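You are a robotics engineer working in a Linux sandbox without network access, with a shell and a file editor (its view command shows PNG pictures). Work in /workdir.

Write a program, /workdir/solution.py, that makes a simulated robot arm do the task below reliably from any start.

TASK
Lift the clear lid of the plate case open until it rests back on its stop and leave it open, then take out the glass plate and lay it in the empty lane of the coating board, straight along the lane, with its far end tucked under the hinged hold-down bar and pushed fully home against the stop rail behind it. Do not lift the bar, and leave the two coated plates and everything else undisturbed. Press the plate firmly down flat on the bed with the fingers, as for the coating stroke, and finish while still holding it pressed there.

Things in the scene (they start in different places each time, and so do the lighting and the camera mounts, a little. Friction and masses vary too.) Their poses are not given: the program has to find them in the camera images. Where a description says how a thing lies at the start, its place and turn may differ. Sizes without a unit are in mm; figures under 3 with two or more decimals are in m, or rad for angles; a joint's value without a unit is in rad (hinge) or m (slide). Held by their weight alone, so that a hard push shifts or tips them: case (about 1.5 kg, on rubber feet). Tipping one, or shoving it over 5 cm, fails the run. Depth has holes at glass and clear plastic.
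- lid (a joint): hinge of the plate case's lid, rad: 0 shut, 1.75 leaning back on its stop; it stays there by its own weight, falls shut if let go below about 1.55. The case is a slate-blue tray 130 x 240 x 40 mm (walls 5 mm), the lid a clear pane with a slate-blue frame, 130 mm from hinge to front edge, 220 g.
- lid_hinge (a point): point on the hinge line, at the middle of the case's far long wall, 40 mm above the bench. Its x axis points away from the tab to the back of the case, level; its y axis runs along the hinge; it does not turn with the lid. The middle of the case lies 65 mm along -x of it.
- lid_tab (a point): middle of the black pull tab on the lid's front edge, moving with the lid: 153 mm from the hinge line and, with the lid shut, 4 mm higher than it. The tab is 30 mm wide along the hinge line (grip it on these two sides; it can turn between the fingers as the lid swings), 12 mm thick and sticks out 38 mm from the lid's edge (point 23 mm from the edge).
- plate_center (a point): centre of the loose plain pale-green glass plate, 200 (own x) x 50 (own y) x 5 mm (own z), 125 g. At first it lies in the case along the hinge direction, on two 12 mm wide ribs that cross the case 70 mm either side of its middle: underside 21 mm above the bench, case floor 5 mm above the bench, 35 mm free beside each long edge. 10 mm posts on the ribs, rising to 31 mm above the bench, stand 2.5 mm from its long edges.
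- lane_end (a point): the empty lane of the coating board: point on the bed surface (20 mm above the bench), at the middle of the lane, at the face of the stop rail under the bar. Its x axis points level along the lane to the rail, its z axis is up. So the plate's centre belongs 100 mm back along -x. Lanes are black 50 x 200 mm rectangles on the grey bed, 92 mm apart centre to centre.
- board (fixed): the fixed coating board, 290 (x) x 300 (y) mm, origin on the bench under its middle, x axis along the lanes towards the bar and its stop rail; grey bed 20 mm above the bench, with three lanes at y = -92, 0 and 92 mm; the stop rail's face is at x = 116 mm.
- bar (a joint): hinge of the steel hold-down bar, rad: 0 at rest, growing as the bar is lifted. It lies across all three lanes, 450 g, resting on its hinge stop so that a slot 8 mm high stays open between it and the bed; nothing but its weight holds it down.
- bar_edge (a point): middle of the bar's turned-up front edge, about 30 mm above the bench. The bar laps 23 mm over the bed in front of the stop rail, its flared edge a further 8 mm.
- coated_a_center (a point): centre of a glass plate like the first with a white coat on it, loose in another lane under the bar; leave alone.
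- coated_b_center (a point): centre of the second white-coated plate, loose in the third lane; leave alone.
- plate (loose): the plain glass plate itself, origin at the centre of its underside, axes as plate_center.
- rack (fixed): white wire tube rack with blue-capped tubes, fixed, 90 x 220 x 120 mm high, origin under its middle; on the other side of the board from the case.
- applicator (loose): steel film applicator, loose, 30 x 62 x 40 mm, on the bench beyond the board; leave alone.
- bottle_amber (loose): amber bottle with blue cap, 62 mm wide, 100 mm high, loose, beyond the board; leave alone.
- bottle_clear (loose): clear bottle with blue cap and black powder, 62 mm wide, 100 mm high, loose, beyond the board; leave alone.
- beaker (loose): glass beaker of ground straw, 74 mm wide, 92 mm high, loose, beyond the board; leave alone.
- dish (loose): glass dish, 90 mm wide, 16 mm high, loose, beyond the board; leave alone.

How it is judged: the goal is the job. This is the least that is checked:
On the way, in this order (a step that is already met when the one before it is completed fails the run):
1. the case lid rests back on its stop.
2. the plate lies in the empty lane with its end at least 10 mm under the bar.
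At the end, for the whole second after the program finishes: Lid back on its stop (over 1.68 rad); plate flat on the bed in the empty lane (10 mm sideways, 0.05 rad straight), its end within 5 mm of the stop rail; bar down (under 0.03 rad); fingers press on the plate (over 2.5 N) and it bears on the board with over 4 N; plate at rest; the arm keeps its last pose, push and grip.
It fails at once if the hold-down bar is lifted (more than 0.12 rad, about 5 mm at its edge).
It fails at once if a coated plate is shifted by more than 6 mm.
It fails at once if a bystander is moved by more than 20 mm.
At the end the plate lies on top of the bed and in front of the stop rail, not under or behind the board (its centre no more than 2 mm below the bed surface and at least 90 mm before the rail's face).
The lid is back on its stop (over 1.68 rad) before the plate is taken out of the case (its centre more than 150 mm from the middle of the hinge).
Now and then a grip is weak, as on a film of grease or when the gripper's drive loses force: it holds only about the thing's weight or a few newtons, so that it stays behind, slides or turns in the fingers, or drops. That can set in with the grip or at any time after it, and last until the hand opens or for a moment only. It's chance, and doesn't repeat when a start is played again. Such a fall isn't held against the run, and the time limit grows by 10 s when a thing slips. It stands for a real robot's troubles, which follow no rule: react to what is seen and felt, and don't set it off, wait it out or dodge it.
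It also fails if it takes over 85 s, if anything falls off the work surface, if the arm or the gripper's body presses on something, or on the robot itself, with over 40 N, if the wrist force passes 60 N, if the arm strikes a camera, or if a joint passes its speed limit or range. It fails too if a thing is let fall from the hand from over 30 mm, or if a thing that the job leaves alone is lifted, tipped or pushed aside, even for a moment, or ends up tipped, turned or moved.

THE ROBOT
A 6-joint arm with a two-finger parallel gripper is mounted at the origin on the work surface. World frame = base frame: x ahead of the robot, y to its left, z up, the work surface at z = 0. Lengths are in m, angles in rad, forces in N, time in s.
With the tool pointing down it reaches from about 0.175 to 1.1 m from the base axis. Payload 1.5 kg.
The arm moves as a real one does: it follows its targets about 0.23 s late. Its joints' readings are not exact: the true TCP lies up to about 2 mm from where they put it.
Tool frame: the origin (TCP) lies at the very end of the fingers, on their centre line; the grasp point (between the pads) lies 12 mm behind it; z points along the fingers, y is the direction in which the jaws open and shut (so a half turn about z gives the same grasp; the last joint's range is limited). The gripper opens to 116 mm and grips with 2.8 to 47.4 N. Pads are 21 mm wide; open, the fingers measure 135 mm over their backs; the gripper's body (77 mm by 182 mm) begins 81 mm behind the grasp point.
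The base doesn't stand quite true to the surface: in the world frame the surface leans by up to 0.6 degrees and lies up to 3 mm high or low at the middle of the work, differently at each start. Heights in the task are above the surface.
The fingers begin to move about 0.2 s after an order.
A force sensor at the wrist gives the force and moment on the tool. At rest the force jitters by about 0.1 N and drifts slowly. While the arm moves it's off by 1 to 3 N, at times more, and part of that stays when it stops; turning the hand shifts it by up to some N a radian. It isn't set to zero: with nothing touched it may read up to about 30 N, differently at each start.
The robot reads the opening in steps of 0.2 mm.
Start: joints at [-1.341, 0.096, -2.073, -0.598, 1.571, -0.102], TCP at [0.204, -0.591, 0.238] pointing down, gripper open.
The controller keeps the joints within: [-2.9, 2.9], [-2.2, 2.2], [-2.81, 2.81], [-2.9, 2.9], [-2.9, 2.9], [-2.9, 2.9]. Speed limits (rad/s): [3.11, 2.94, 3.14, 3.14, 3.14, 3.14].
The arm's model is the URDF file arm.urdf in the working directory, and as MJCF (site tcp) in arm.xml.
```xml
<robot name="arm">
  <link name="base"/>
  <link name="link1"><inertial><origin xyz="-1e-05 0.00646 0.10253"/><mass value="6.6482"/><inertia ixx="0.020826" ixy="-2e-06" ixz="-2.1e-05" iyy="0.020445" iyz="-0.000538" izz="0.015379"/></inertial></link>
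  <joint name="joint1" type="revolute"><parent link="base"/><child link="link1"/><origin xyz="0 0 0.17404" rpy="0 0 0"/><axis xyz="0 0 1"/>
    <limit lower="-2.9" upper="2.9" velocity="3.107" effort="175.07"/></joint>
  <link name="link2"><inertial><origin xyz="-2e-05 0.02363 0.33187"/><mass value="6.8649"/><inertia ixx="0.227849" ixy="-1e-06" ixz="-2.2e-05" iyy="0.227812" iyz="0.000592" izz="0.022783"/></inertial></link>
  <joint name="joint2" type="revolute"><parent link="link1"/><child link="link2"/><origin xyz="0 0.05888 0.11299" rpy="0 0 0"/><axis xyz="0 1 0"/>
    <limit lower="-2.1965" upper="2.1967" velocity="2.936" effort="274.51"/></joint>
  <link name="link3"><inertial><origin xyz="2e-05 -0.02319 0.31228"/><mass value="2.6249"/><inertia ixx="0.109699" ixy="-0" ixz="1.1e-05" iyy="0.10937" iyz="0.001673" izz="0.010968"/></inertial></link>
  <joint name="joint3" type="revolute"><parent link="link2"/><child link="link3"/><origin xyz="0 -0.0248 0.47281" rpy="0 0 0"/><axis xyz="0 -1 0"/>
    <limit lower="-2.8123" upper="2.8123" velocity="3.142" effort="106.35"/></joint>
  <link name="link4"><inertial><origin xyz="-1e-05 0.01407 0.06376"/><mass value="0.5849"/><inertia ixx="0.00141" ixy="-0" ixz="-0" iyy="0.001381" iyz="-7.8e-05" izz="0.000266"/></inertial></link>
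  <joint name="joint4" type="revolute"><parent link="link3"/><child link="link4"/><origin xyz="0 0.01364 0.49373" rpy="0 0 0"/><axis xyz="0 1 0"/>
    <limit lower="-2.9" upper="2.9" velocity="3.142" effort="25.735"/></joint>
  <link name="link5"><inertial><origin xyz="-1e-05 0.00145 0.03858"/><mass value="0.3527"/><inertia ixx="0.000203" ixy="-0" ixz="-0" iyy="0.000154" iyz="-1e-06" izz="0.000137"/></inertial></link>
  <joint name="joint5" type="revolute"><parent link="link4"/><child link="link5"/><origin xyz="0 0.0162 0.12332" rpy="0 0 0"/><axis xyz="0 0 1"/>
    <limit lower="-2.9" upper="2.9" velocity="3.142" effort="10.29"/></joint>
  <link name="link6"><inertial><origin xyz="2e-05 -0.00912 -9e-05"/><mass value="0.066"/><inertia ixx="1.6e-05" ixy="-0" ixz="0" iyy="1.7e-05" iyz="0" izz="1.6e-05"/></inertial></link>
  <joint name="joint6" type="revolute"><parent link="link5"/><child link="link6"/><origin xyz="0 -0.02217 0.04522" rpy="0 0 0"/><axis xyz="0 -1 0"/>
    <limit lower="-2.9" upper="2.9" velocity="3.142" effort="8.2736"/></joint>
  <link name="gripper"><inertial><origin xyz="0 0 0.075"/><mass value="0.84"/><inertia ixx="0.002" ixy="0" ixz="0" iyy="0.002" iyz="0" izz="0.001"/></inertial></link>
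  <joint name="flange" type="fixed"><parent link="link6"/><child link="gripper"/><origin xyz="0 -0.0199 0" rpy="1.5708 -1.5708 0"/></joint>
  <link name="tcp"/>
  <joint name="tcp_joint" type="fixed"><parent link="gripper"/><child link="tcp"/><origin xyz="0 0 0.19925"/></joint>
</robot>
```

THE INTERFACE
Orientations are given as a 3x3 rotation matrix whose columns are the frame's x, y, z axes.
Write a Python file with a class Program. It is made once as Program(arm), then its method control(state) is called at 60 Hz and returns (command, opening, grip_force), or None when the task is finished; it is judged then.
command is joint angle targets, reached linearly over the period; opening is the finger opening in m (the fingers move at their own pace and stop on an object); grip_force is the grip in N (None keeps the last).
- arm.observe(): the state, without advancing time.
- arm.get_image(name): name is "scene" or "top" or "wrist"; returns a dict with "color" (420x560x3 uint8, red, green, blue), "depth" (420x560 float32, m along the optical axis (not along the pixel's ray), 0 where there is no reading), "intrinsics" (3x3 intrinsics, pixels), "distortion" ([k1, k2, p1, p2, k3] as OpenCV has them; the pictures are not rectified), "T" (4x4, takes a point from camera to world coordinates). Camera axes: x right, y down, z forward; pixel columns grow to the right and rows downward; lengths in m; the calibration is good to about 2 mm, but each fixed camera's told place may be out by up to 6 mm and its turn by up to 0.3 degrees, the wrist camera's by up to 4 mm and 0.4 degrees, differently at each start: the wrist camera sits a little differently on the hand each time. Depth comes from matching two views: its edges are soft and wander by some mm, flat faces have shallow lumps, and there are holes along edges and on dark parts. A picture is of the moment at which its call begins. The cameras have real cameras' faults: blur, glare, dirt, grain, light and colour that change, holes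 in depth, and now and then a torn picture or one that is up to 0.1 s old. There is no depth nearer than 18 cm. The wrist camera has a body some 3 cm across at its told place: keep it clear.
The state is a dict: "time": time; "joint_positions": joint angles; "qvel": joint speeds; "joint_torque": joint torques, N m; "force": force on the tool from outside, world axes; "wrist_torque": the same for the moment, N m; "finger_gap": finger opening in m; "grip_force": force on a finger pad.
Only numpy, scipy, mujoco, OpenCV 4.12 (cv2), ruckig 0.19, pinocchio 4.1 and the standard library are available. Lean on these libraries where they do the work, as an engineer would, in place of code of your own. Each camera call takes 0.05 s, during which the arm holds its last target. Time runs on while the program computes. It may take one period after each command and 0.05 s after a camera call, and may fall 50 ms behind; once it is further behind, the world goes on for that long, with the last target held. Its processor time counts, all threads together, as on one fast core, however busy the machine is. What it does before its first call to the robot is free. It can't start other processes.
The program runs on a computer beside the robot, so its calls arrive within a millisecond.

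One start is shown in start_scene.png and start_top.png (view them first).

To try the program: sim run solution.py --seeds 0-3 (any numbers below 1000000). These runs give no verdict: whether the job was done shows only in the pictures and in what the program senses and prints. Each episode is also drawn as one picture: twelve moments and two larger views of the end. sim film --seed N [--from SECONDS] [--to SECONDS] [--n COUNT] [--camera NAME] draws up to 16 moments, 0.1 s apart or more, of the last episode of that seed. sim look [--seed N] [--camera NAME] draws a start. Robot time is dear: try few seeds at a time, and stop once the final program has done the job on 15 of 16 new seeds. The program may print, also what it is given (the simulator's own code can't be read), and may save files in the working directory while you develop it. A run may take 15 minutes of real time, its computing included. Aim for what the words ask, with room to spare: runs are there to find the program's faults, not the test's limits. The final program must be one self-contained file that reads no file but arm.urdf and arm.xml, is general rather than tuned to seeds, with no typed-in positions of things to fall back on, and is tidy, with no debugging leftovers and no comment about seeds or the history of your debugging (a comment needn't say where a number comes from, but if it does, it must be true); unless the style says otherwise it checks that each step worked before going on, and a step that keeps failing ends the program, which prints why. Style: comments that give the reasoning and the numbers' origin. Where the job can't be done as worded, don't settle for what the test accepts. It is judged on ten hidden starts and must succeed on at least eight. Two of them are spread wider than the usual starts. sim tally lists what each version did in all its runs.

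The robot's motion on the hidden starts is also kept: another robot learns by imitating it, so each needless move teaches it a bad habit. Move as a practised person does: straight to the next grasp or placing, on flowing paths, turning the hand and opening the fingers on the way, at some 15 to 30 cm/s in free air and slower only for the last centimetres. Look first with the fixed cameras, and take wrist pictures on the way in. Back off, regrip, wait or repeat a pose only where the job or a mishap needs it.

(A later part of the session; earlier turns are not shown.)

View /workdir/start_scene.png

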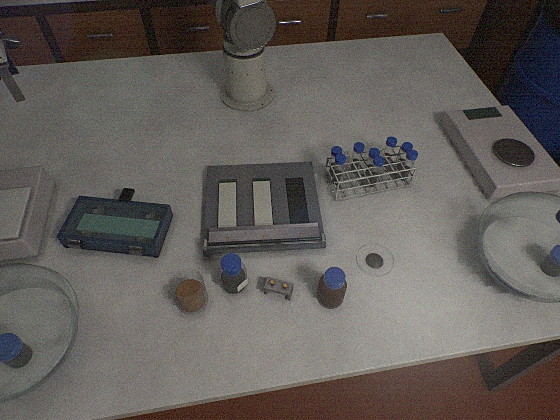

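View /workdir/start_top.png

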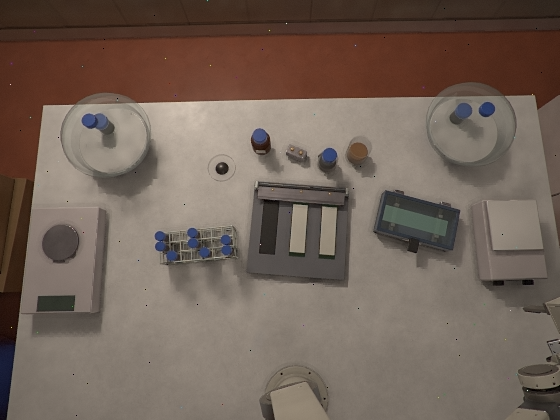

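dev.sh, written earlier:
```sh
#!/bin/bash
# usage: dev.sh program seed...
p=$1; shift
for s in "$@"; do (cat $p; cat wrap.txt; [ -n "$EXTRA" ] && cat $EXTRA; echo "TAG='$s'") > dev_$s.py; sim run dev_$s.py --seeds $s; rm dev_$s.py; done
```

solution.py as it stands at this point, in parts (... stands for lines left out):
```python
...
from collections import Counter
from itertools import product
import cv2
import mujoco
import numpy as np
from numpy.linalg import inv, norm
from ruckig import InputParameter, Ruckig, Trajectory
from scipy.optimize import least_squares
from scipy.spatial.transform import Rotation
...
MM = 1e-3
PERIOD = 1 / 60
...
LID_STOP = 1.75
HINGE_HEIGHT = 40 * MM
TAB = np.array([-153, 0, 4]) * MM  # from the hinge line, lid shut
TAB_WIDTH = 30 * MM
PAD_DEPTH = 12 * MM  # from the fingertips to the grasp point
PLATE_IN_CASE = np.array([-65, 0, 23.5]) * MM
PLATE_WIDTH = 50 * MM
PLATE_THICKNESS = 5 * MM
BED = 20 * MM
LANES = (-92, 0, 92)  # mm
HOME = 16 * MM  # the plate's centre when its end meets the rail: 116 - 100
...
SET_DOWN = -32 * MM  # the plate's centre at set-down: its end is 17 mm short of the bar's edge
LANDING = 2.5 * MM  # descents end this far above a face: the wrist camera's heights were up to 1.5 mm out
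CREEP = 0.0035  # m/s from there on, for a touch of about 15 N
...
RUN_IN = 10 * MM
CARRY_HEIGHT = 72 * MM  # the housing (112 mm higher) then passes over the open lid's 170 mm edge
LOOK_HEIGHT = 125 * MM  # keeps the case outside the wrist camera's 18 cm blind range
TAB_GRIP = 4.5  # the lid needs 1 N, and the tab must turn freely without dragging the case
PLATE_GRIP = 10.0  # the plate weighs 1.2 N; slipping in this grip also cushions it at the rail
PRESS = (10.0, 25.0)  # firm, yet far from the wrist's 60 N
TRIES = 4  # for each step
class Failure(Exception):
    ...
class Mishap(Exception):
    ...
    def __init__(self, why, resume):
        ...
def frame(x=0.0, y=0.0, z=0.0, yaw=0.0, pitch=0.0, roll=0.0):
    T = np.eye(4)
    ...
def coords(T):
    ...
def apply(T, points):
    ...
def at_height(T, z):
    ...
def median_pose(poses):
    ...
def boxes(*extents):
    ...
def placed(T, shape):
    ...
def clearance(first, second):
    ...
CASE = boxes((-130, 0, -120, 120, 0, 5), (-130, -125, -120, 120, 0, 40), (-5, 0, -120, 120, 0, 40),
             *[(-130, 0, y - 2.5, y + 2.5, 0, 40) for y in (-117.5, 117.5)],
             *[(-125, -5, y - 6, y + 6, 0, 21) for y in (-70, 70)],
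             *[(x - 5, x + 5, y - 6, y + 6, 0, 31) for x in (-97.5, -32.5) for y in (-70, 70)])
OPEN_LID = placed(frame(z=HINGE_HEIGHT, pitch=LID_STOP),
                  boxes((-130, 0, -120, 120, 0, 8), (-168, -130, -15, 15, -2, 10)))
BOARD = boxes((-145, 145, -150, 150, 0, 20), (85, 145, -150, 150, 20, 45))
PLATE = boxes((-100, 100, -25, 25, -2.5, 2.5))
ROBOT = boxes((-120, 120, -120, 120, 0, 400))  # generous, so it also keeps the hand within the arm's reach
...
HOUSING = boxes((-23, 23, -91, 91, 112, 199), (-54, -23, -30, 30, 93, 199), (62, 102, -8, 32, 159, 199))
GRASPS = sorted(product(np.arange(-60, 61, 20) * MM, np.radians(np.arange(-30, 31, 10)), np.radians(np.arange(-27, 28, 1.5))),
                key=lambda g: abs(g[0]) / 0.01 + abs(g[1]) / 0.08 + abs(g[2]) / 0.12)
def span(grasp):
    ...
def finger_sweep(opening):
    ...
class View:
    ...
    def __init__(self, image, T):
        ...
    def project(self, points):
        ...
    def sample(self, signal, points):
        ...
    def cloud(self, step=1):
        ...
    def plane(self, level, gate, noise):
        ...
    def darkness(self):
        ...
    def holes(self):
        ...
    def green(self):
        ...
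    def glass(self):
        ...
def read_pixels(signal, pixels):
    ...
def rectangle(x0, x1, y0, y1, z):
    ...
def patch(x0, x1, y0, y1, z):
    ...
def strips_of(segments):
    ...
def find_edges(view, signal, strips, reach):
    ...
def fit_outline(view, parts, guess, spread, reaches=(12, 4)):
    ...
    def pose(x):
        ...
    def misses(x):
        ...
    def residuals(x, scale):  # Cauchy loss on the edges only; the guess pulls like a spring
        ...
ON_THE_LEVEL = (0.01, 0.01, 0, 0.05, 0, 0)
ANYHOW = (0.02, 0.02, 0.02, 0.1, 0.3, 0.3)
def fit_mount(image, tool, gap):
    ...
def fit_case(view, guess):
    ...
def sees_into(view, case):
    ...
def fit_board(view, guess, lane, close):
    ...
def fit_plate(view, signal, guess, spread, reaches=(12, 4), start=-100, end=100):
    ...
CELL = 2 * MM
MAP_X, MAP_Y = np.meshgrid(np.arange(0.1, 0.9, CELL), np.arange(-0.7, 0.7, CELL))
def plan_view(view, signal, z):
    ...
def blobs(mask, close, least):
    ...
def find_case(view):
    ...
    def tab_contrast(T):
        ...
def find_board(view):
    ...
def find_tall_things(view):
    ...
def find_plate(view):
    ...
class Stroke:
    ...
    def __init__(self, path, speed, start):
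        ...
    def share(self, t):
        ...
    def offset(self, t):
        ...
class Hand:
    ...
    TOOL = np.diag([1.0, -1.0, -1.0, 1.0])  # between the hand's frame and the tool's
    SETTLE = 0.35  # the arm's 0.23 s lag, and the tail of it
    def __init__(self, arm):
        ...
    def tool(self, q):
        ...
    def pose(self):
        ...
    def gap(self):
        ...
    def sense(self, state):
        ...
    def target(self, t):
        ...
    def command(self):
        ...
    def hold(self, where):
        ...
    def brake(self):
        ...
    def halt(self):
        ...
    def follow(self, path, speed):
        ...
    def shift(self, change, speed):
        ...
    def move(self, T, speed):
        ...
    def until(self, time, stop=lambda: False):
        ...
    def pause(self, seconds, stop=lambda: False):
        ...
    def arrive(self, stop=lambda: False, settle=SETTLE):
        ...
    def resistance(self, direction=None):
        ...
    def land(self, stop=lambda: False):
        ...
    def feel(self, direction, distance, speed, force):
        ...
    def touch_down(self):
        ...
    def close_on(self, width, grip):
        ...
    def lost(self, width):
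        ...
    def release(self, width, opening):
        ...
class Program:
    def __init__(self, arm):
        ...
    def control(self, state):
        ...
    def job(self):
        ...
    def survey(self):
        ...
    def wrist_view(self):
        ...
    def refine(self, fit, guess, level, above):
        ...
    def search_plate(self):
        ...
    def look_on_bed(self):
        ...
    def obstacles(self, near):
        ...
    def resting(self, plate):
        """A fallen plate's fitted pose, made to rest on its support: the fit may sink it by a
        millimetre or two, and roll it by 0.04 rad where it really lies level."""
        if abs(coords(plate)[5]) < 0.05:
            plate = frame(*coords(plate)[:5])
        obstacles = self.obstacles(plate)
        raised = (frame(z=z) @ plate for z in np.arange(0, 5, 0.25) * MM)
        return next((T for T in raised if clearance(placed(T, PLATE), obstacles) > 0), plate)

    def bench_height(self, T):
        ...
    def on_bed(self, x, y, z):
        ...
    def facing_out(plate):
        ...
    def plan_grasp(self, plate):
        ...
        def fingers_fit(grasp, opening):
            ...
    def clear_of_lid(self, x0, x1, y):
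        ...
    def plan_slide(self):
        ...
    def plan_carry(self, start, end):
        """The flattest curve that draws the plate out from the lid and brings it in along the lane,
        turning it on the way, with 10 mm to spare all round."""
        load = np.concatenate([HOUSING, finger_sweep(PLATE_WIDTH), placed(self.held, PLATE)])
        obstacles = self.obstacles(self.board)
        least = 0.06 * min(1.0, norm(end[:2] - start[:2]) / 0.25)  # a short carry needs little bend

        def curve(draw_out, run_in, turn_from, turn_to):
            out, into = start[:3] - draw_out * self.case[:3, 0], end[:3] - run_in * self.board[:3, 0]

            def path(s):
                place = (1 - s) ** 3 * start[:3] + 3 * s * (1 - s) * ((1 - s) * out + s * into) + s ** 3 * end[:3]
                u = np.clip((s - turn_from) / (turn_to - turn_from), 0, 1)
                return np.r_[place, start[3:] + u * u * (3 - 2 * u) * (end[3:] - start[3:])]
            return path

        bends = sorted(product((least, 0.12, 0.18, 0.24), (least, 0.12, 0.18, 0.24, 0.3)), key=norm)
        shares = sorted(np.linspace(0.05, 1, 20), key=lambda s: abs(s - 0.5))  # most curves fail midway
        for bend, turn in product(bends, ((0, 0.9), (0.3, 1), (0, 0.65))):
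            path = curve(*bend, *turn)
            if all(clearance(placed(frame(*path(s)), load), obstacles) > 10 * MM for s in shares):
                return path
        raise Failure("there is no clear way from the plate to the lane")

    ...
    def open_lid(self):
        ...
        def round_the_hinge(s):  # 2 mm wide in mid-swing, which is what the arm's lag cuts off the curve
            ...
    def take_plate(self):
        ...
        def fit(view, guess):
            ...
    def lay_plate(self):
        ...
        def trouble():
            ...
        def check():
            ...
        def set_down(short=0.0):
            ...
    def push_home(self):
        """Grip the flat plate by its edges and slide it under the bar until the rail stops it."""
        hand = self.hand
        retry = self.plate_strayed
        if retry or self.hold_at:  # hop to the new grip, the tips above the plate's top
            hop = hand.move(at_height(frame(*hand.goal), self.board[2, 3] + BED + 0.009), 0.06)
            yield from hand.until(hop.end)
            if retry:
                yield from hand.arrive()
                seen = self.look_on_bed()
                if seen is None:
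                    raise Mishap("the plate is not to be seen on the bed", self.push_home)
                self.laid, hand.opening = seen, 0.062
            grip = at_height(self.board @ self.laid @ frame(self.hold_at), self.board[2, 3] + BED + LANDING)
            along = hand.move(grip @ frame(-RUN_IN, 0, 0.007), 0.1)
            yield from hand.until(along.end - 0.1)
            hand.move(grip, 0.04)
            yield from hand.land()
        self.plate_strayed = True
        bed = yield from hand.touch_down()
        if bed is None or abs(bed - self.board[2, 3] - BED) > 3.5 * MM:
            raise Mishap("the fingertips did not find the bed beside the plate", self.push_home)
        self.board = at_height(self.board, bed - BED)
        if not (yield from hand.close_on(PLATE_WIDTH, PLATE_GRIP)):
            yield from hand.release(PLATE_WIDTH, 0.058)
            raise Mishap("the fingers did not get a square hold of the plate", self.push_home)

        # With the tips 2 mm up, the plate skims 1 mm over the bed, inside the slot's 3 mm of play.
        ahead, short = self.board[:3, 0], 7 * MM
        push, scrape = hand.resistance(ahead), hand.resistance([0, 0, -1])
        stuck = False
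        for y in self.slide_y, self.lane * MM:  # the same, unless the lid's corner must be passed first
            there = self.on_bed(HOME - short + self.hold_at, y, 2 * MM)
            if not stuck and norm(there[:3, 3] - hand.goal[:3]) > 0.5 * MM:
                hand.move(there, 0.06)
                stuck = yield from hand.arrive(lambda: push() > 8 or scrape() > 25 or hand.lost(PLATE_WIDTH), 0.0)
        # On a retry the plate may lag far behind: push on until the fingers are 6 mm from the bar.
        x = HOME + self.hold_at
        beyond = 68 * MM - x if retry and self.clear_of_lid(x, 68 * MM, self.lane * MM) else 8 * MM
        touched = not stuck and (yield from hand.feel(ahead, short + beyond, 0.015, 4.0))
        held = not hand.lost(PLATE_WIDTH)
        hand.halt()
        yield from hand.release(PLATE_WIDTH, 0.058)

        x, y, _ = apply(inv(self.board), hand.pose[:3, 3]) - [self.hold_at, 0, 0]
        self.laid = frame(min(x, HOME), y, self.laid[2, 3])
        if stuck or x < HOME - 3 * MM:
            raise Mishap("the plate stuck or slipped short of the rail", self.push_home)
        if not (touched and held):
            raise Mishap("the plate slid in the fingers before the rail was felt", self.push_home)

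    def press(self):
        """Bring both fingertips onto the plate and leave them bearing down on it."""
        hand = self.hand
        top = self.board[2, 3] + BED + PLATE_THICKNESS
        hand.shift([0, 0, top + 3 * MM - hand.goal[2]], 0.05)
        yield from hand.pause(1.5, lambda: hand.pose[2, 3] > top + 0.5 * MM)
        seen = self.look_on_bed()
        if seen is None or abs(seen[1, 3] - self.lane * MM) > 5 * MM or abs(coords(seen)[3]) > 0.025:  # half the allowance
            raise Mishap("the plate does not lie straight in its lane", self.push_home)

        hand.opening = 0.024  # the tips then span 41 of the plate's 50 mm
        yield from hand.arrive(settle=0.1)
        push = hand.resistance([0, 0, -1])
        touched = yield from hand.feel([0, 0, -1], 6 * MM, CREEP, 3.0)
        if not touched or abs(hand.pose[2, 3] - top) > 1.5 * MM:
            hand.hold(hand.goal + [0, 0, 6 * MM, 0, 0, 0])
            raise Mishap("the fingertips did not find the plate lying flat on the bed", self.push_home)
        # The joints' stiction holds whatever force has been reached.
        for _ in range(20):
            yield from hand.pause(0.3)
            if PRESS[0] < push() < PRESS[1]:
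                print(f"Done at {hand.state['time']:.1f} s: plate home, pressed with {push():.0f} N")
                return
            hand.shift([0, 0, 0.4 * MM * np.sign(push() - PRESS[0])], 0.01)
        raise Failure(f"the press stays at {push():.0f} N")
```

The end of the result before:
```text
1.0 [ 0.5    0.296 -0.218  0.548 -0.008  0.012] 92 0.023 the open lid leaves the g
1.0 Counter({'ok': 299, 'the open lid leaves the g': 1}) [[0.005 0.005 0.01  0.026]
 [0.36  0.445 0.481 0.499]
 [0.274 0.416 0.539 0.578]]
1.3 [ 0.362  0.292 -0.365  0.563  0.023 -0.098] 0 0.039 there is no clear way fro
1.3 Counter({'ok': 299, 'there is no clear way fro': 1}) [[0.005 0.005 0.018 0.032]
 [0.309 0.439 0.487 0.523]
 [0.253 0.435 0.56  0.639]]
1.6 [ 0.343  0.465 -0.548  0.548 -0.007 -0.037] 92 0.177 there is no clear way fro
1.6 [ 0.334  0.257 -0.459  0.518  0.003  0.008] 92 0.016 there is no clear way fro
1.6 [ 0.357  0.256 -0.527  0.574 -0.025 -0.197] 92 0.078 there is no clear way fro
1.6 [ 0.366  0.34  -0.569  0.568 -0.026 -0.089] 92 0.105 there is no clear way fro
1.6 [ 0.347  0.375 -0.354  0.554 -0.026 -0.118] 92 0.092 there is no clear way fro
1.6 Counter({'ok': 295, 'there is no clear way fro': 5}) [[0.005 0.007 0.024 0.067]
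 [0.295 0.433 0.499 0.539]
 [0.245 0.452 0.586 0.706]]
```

```bash
cd /workdir && python3 - <<'E'
s=open('solution.py').read()
s=s.replace('''        def curve(draw_out, run_in, turn_from, turn_to):
            out, into = start[:3] - draw_out * self.case[:3, 0], end[:3] - run_in * self.board[:3, 0]
''','''        def curve(rise, draw_out, run_in, turn_from, turn_to):
            out = start[:3] - draw_out * self.case[:3, 0] + [0, 0, rise]
            into = end[:3] - run_in * self.board[:3, 0] + [0, 0, rise]
''')
s=s.replace('''        for bend, turn in product(bends, ((0, 0.9), (0.3, 1), (0, 0.65))):
            path = curve(*bend, *turn)
''','''        # Arching over the lid comes last: a plate that slips should fall as little as possible.
        for rise, bend, turn in product((0, 0.2), bends, ((0, 0.9), (0.3, 1), (0, 0.65))):
            path = curve(rise, *bend, *turn)
''')
open('solution.py','w').write(s)
E
python3 wide.py | tail -n +9; for k in 0 1 2 3; do python3 drops.py $k | tail -1 & done; wait
```

```text
1.0 [ 0.5    0.296 -0.218  0.548 -0.008  0.012] 92 0.023 the open lid leaves the g
1.0 Counter({'ok': 299, 'the open lid leaves the g': 1}) [[0.005 0.005 0.011 0.026]
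 [0.36  0.445 0.481 0.499]
 [0.274 0.416 0.539 0.578]]
1.3 Counter({'ok': 300}) [[0.005 0.005 0.016 0.036]
 [0.309 0.439 0.487 0.523]
 [0.253 0.435 0.56  0.639]]
1.6 [ 0.334  0.257 -0.459  0.518  0.003  0.008] 92 0.016 there is no clear way fro
1.6 [ 0.357  0.256 -0.527  0.574 -0.025 -0.197] 92 0.078 there is no clear way fro
1.6 Counter({'ok': 298, 'there is no clear way fro': 2}) [[0.005 0.005 0.02  0.039]
 [0.295 0.433 0.499 0.539]
 [0.245 0.453 0.585 0.706]]
ok 123 128
ok 123 128
ok 124 128
ok 122 128
```

```bash
cd /workdir && awk 'length>120{print NR": "length": "$0}' solution.py; python3 -m pyflakes solution.py 2>&1 | head; python3 - <<'E'
import ast,re
s=open('/workdir/solution.py').read()
t=ast.parse(s)
names=[n.name for n in ast.walk(t) if isinstance(n,(ast.FunctionDef,ast.ClassDef))]+[x.id for n in t.body if isinstance(n,ast.Assign) for tt in n.targets for x in ast.walk(tt) if isinstance(x,ast.Name)]
print([n for n in names if len(re.findall(r'\b'+n+r'\b',s))<2])
E
grep -n -i "seed\|debug\|was seen\|were \|gave" solution.py
```

```text
144: 126: GRASPS = sorted(product(np.arange(-60, 61, 20) * MM, np.radians(np.arange(-30, 31, 10)), np.radians(np.arange(-27, 28, 1.5))),
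689: 126:         `above` the face near height `level`, which is gauged under the hand. Returns its pose, or None, and the last picture.
963: 124:         plate, score = fit_plate(view, view.glass(), view.hand @ self.held, (0.02, 0.002, 0, 0.01, 0, 0), (20, 4), start=20)
1031: 123:         if seen is None or abs(seen[1, 3] - self.lane * MM) > 5 * MM or abs(coords(seen)[3]) > 0.025:  # half the allowance
['Program', 'control']
13:- The arm is stiff and heavy: fingertips that meet something rigid gave about 5 N for each mm/s.
52:LANDING = 2.5 * MM  # descents end this far above a face: the wrist camera's heights were up to 1.5 mm out
55:# the way the slide needs. A stuck elbow was seen to dip the fingertips by 2.4 mm.
143:# friction coefficient of 0.4; the pads were seen to give about 0.8.
```

```bash
cd /workdir && python3 - <<'E'
s=open('solution.py').read()
def r(a,b):
    global s
    assert s.count(a)==1,a
    s=s.replace(a,b)
r('''GRASPS = sorted(product(np.arange(-60, 61, 20) * MM, np.radians(np.arange(-30, 31, 10)), np.radians(np.arange(-27, 28, 1.5))),
''','''GRASPS = sorted(product(np.arange(-60, 61, 20) * MM, np.radians(range(-30, 31, 10)),
                        np.radians(np.arange(-27, 28, 1.5))),
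''')
r('''which is gauged under the hand. Returns its pose, or None, and the last picture.
''','''which is gauged under the hand.
        Returns its pose, or None, and the last picture.
''')
r('''        plate, score = fit_plate(view, view.glass(), view.hand @ self.held, (0.02, 0.002, 0, 0.01, 0, 0), (20, 4), start=20)
''','''        lengthwise = (0.02, 0.002, 0, 0.01, 0, 0)
        plate, score = fit_plate(view, view.glass(), view.hand @ self.held, lengthwise, (20, 4), start=20)
''')
r('''        seen = self.look_on_bed()
        if seen is None or abs(seen[1, 3] - self.lane * MM) > 5 * MM or abs(coords(seen)[3]) > 0.025:  # half the allowance
''','''        seen = self.look_on_bed()  # held to half the task's allowance
        if seen is None or abs(seen[1, 3] - self.lane * MM) > 5 * MM or abs(coords(seen)[3]) > 0.025:
''')
r("fingertips that meet something rigid gave about 5 N for each mm/s.","fingertips that meet something rigid give about 5 N for each mm/s.")
r("descents end this far above a face: the wrist camera's heights were up to 1.5 mm out","descents end this far above a face: the wrist camera's heights can be 1.5 mm out")
r("A stuck elbow was seen to dip the fingertips by 2.4 mm.","Joint readings show that a stuck elbow can dip the fingertips by 2.4 mm.")
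r("the pads were seen to give about 0.8.","the force sensor puts the pads' at about 0.8.")
r('''(0.02, 0.002, 0, 0.01, 0, 0)
        plate''','''(0.02, 0.002, 0, 0.01, 0, 0)
        plate''')
r("the fit may sink it by a\n        millimetre or two, and roll it by 0.04 rad where it really lies level.","the fit may sink it by a\n        millimetre or two, and roll it by 0.04 rad where it really lies level.")
open('solution.py','w').write(s)
E
awk 'length>120{print NR}' solution.py; sim run solution.py --seeds 100-103
```

```text
seed 100: ran (22.75 s, 0.12 s of it while the program computed)
  peaks (forces smoothed over 0.04 s; joint_speed as a share of its limit): {'wrist_N': 19.02, 'joint_speed': 0.5}
  printed:
    Done at 21.4 s: plate home, pressed with 15 N
seed 101: ran (20.88 s, 0.1 s of it while the program computed)
  peaks (forces smoothed over 0.04 s; joint_speed as a share of its limit): {'wrist_N': 18.43, 'joint_speed': 0.49}
  printed:
    Done at 19.6 s: plate home, pressed with 14 N
seed 102: ran (21.0 s, 0.08 s of it while the program computed)
  peaks (forces smoothed over 0.04 s; joint_speed as a share of its limit): {'wrist_N': 18.46, 'joint_speed': 0.49}
  printed:
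    Done at 19.7 s: plate home, pressed with 12 N
seed 103: ran (2.11 s, 0.41 s of it while the program computed)
  peaks (forces smoothed over 0.04 s; joint_speed as a share of its limit): {'wrist_N': 0.02, 'joint_speed': 0.0}
  printed:
    Stopped at 0.0 s: the fixed cameras do not show the case and the board with an empty lane
seed 100 drawn, picture: /workdir/pics/film_70_100.png
seed 101 drawn, picture: /workdir/pics/film_70_101.png
seed 102 drawn, picture: /workdir/pics/film_70_102.png
4 run
```

```bash
cd /workdir && cat grab.py u.py; ./dev.sh solution.py 103; cat > sv.py <<'E'
from u import *
import sys,pickle,solution as S
from numpy.linalg import inv
np.set_printoptions(suppress=True,precision=3)
f=open('data/r%s.pkl'%sys.argv[1],'rb');ims=[]
try:
    while 1:
        k,v=pickle.load(f)
        if k=='im':ims.append(v)
except EOFError:pass
o=[]
for n,st,im in ims[:4]:
    v=S.View(im,im['T']);pl=v.plane(0,.025,.003);a,b,c=pl;v.T=inv(S.frame(z=c,pitch=-a,roll=b))@v.T
    cs,bd=S.find_case(v),S.find_board(v)
    print(n,pl,None if cs is None else S.coords(cs),None if bd is None else (S.coords(bd[0]),bd[1]))
    print('  pane',[(S.coords(T)[:2],round(l),round(w)) for T,l,w in S.blobs(S.plan_view(v,v.holes(),.046)>.5,1,9)][:4])
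    h=v.cloud()[...,2].astype(np.float32);r=S.plan_view(v,h,.02)
    print('  bed',[(S.coords(T)[:2],round(l),round(w)) for T,l,w in S.blobs((r>.011)&(r<.04),7,21)][:4])
    d=cv2.applyColorMap(np.clip(np.nan_to_num(h,nan=0)*4000+40,0,255).astype(np.uint8),cv2.COLORMAP_JET);d[np.isnan(h)]=0
    o.append(np.hstack([im['color'][...,::-1],d]))
cv2.imwrite('a.png',np.vstack(o[:2]))
E
python3 sv.py 103
```

View /workdir/a.png

```text
import numpy as np, pickle
class Program:
    def __init__(s, arm):
        d={n:[arm.get_image(n) for _ in range(2)] for n in ("top","scene","wrist")}
        d['state']=arm.observe()
        pickle.dump(d,open('/workdir/data/last.pkl','wb'))
    def control(s,state): return None
import pickle,cv2,numpy as np
np.set_printoptions(precision=4,suppress=True,linewidth=170)
def load(i): return pickle.load(open(f'data/s{i}.pkl','rb'))
def proj(im,P):
    T=im['T'];c=(P-T[:3,3])@T[:3,:3]
    x=c[...,0]/c[...,2];y=c[...,1]/c[...,2]
    k1,k2,p1,p2,k3=im['distortion'];r=x*x+y*y;f=1+r*(k1+r*(k2+r*k3))
    K=im['intrinsics']
    return np.stack([K[0,0]*(x*f+2*p1*x*y+p2*(r+2*x*x))+K[0,2],K[1,1]*(y*f+p1*(r+2*y*y)+2*p2*x*y)+K[1,2]],-1)
def cloud(im):
    v,u=np.mgrid[:420,:560]
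    n=cv2.undistortPoints(np.stack([u,v],-1).reshape(-1,1,2).astype(float),im['intrinsics'],np.array(im['distortion'])).reshape(420,560,2)
    d=im['depth'][...,None]
    return np.concatenate([n*d,d],-1)@im['T'][:3,:3].T+im['T'][:3,3]
def ortho(im,z,x0,x1,y0,y1,res,src=None):
    X,Y=np.meshgrid(np.arange(x1,x0,-res),np.arange(y1,y0,-res),indexing='ij')
    uv=proj(im,np.stack([X,Y,X*0+z],-1)).astype(np.float32)
    return cv2.remap(im['color'][...,::-1] if src is None else src,uv[...,0],uv[...,1],cv2.INTER_CUBIC if src is None else cv2.INTER_NEAREST)
def hmap(im,lo=-0.01,hi=0.06):
    z=cloud(im)[...,2];c=cv2.applyColorMap(np.clip((z-lo)/(hi-lo)*255,0,255).astype(np.uint8),cv2.COLORMAP_TURBO);c[im['depth']==0]=0
    return c
import mujoco
_m=mujoco.MjModel.from_xml_path('arm.xml');_d=mujoco.MjData(_m)
def fk(q):
    _d.qpos[:]=q;mujoco.mj_kinematics(_m,_d)
    T=np.eye(4);T[:3,:3]=_d.site_xmat[0].reshape(3,3);T[:3,3]=_d.site_xpos[0];return T
def run(tag):
    o={'im':[],'log':[],'keep':[]}
    with open(f'data/r{tag}.pkl','rb') as f:
        while True:
            try: k,v=pickle.load(f)
            except Exception: break
            o[k].append(v)
    return np.array(o['log']),o['im'],o['keep'][-1]
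seed 103: ran (2.25 s, 0.4 s of it while the program computed)
  peaks (forces smoothed over 0.04 s; joint_speed as a share of its limit): {'wrist_N': 0.02, 'joint_speed': 0.0}
  printed:
    Stopped at 0.0 s: the fixed cameras do not show the case and the board with an empty lane
1 run
top [ 0.008  0.004 -0.004] [ 0.532  0.313  0.    -0.357  0.     0.   ] (array([ 0.518, -0.003,  0.   ,  0.102,  0.   ,  0.   ]), 92)
  pane [(array([ 0.794, -0.565]), 272, 210), (array([0.786, 0.578]), 242, 226), (array([0.471, 0.336]), 220, 111), (array([ 0.775, -0.133]), 62, 51)]
  bed [(array([ 0.521, -0.002]), 309, 299)]
scene [ 0.005 -0.001 -0.009] [ 0.531  0.301  0.    -0.357  0.     0.   ] (array([ 0.513, -0.018,  0.   ,  0.099,  0.   ,  0.   ]), -92)
  pane [(array([0.715, 0.566]), 351, 174), (array([ 0.741, -0.526]), 313, 149), (array([0.47 , 0.323]), 222, 110), (array([0.777, 0.068]), 63, 61)]
  bed [(array([ 0.517, -0.014]), 308, 301)]
top [ 0.008  0.004 -0.004] [ 0.532  0.313  0.    -0.357  0.     0.   ] (array([ 0.518, -0.003,  0.   ,  0.102,  0.   ,  0.   ]), 92)
  pane [(array([ 0.794, -0.565]), 272, 210), (array([0.786, 0.578]), 242, 226), (array([0.471, 0.336]), 220, 111), (array([ 0.776, -0.133]), 61, 51)]
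  bed [(array([ 0.518, -0.004]), 305, 296)]
scene [ 0.006 -0.001 -0.009] [ 0.531  0.301  0.    -0.358  0.     0.   ] (array([ 0.512, -0.018,  0.   ,  0.099,  0.   ,  0.   ]), -92)
  pane [(array([0.715, 0.566]), 351, 174), (array([ 0.741, -0.526]), 313, 149), (array([0.47 , 0.323]), 222, 110), (array([0.777, 0.068]), 63, 61)]
  bed [(array([ 0.516, -0.016]), 308, 304)]
```

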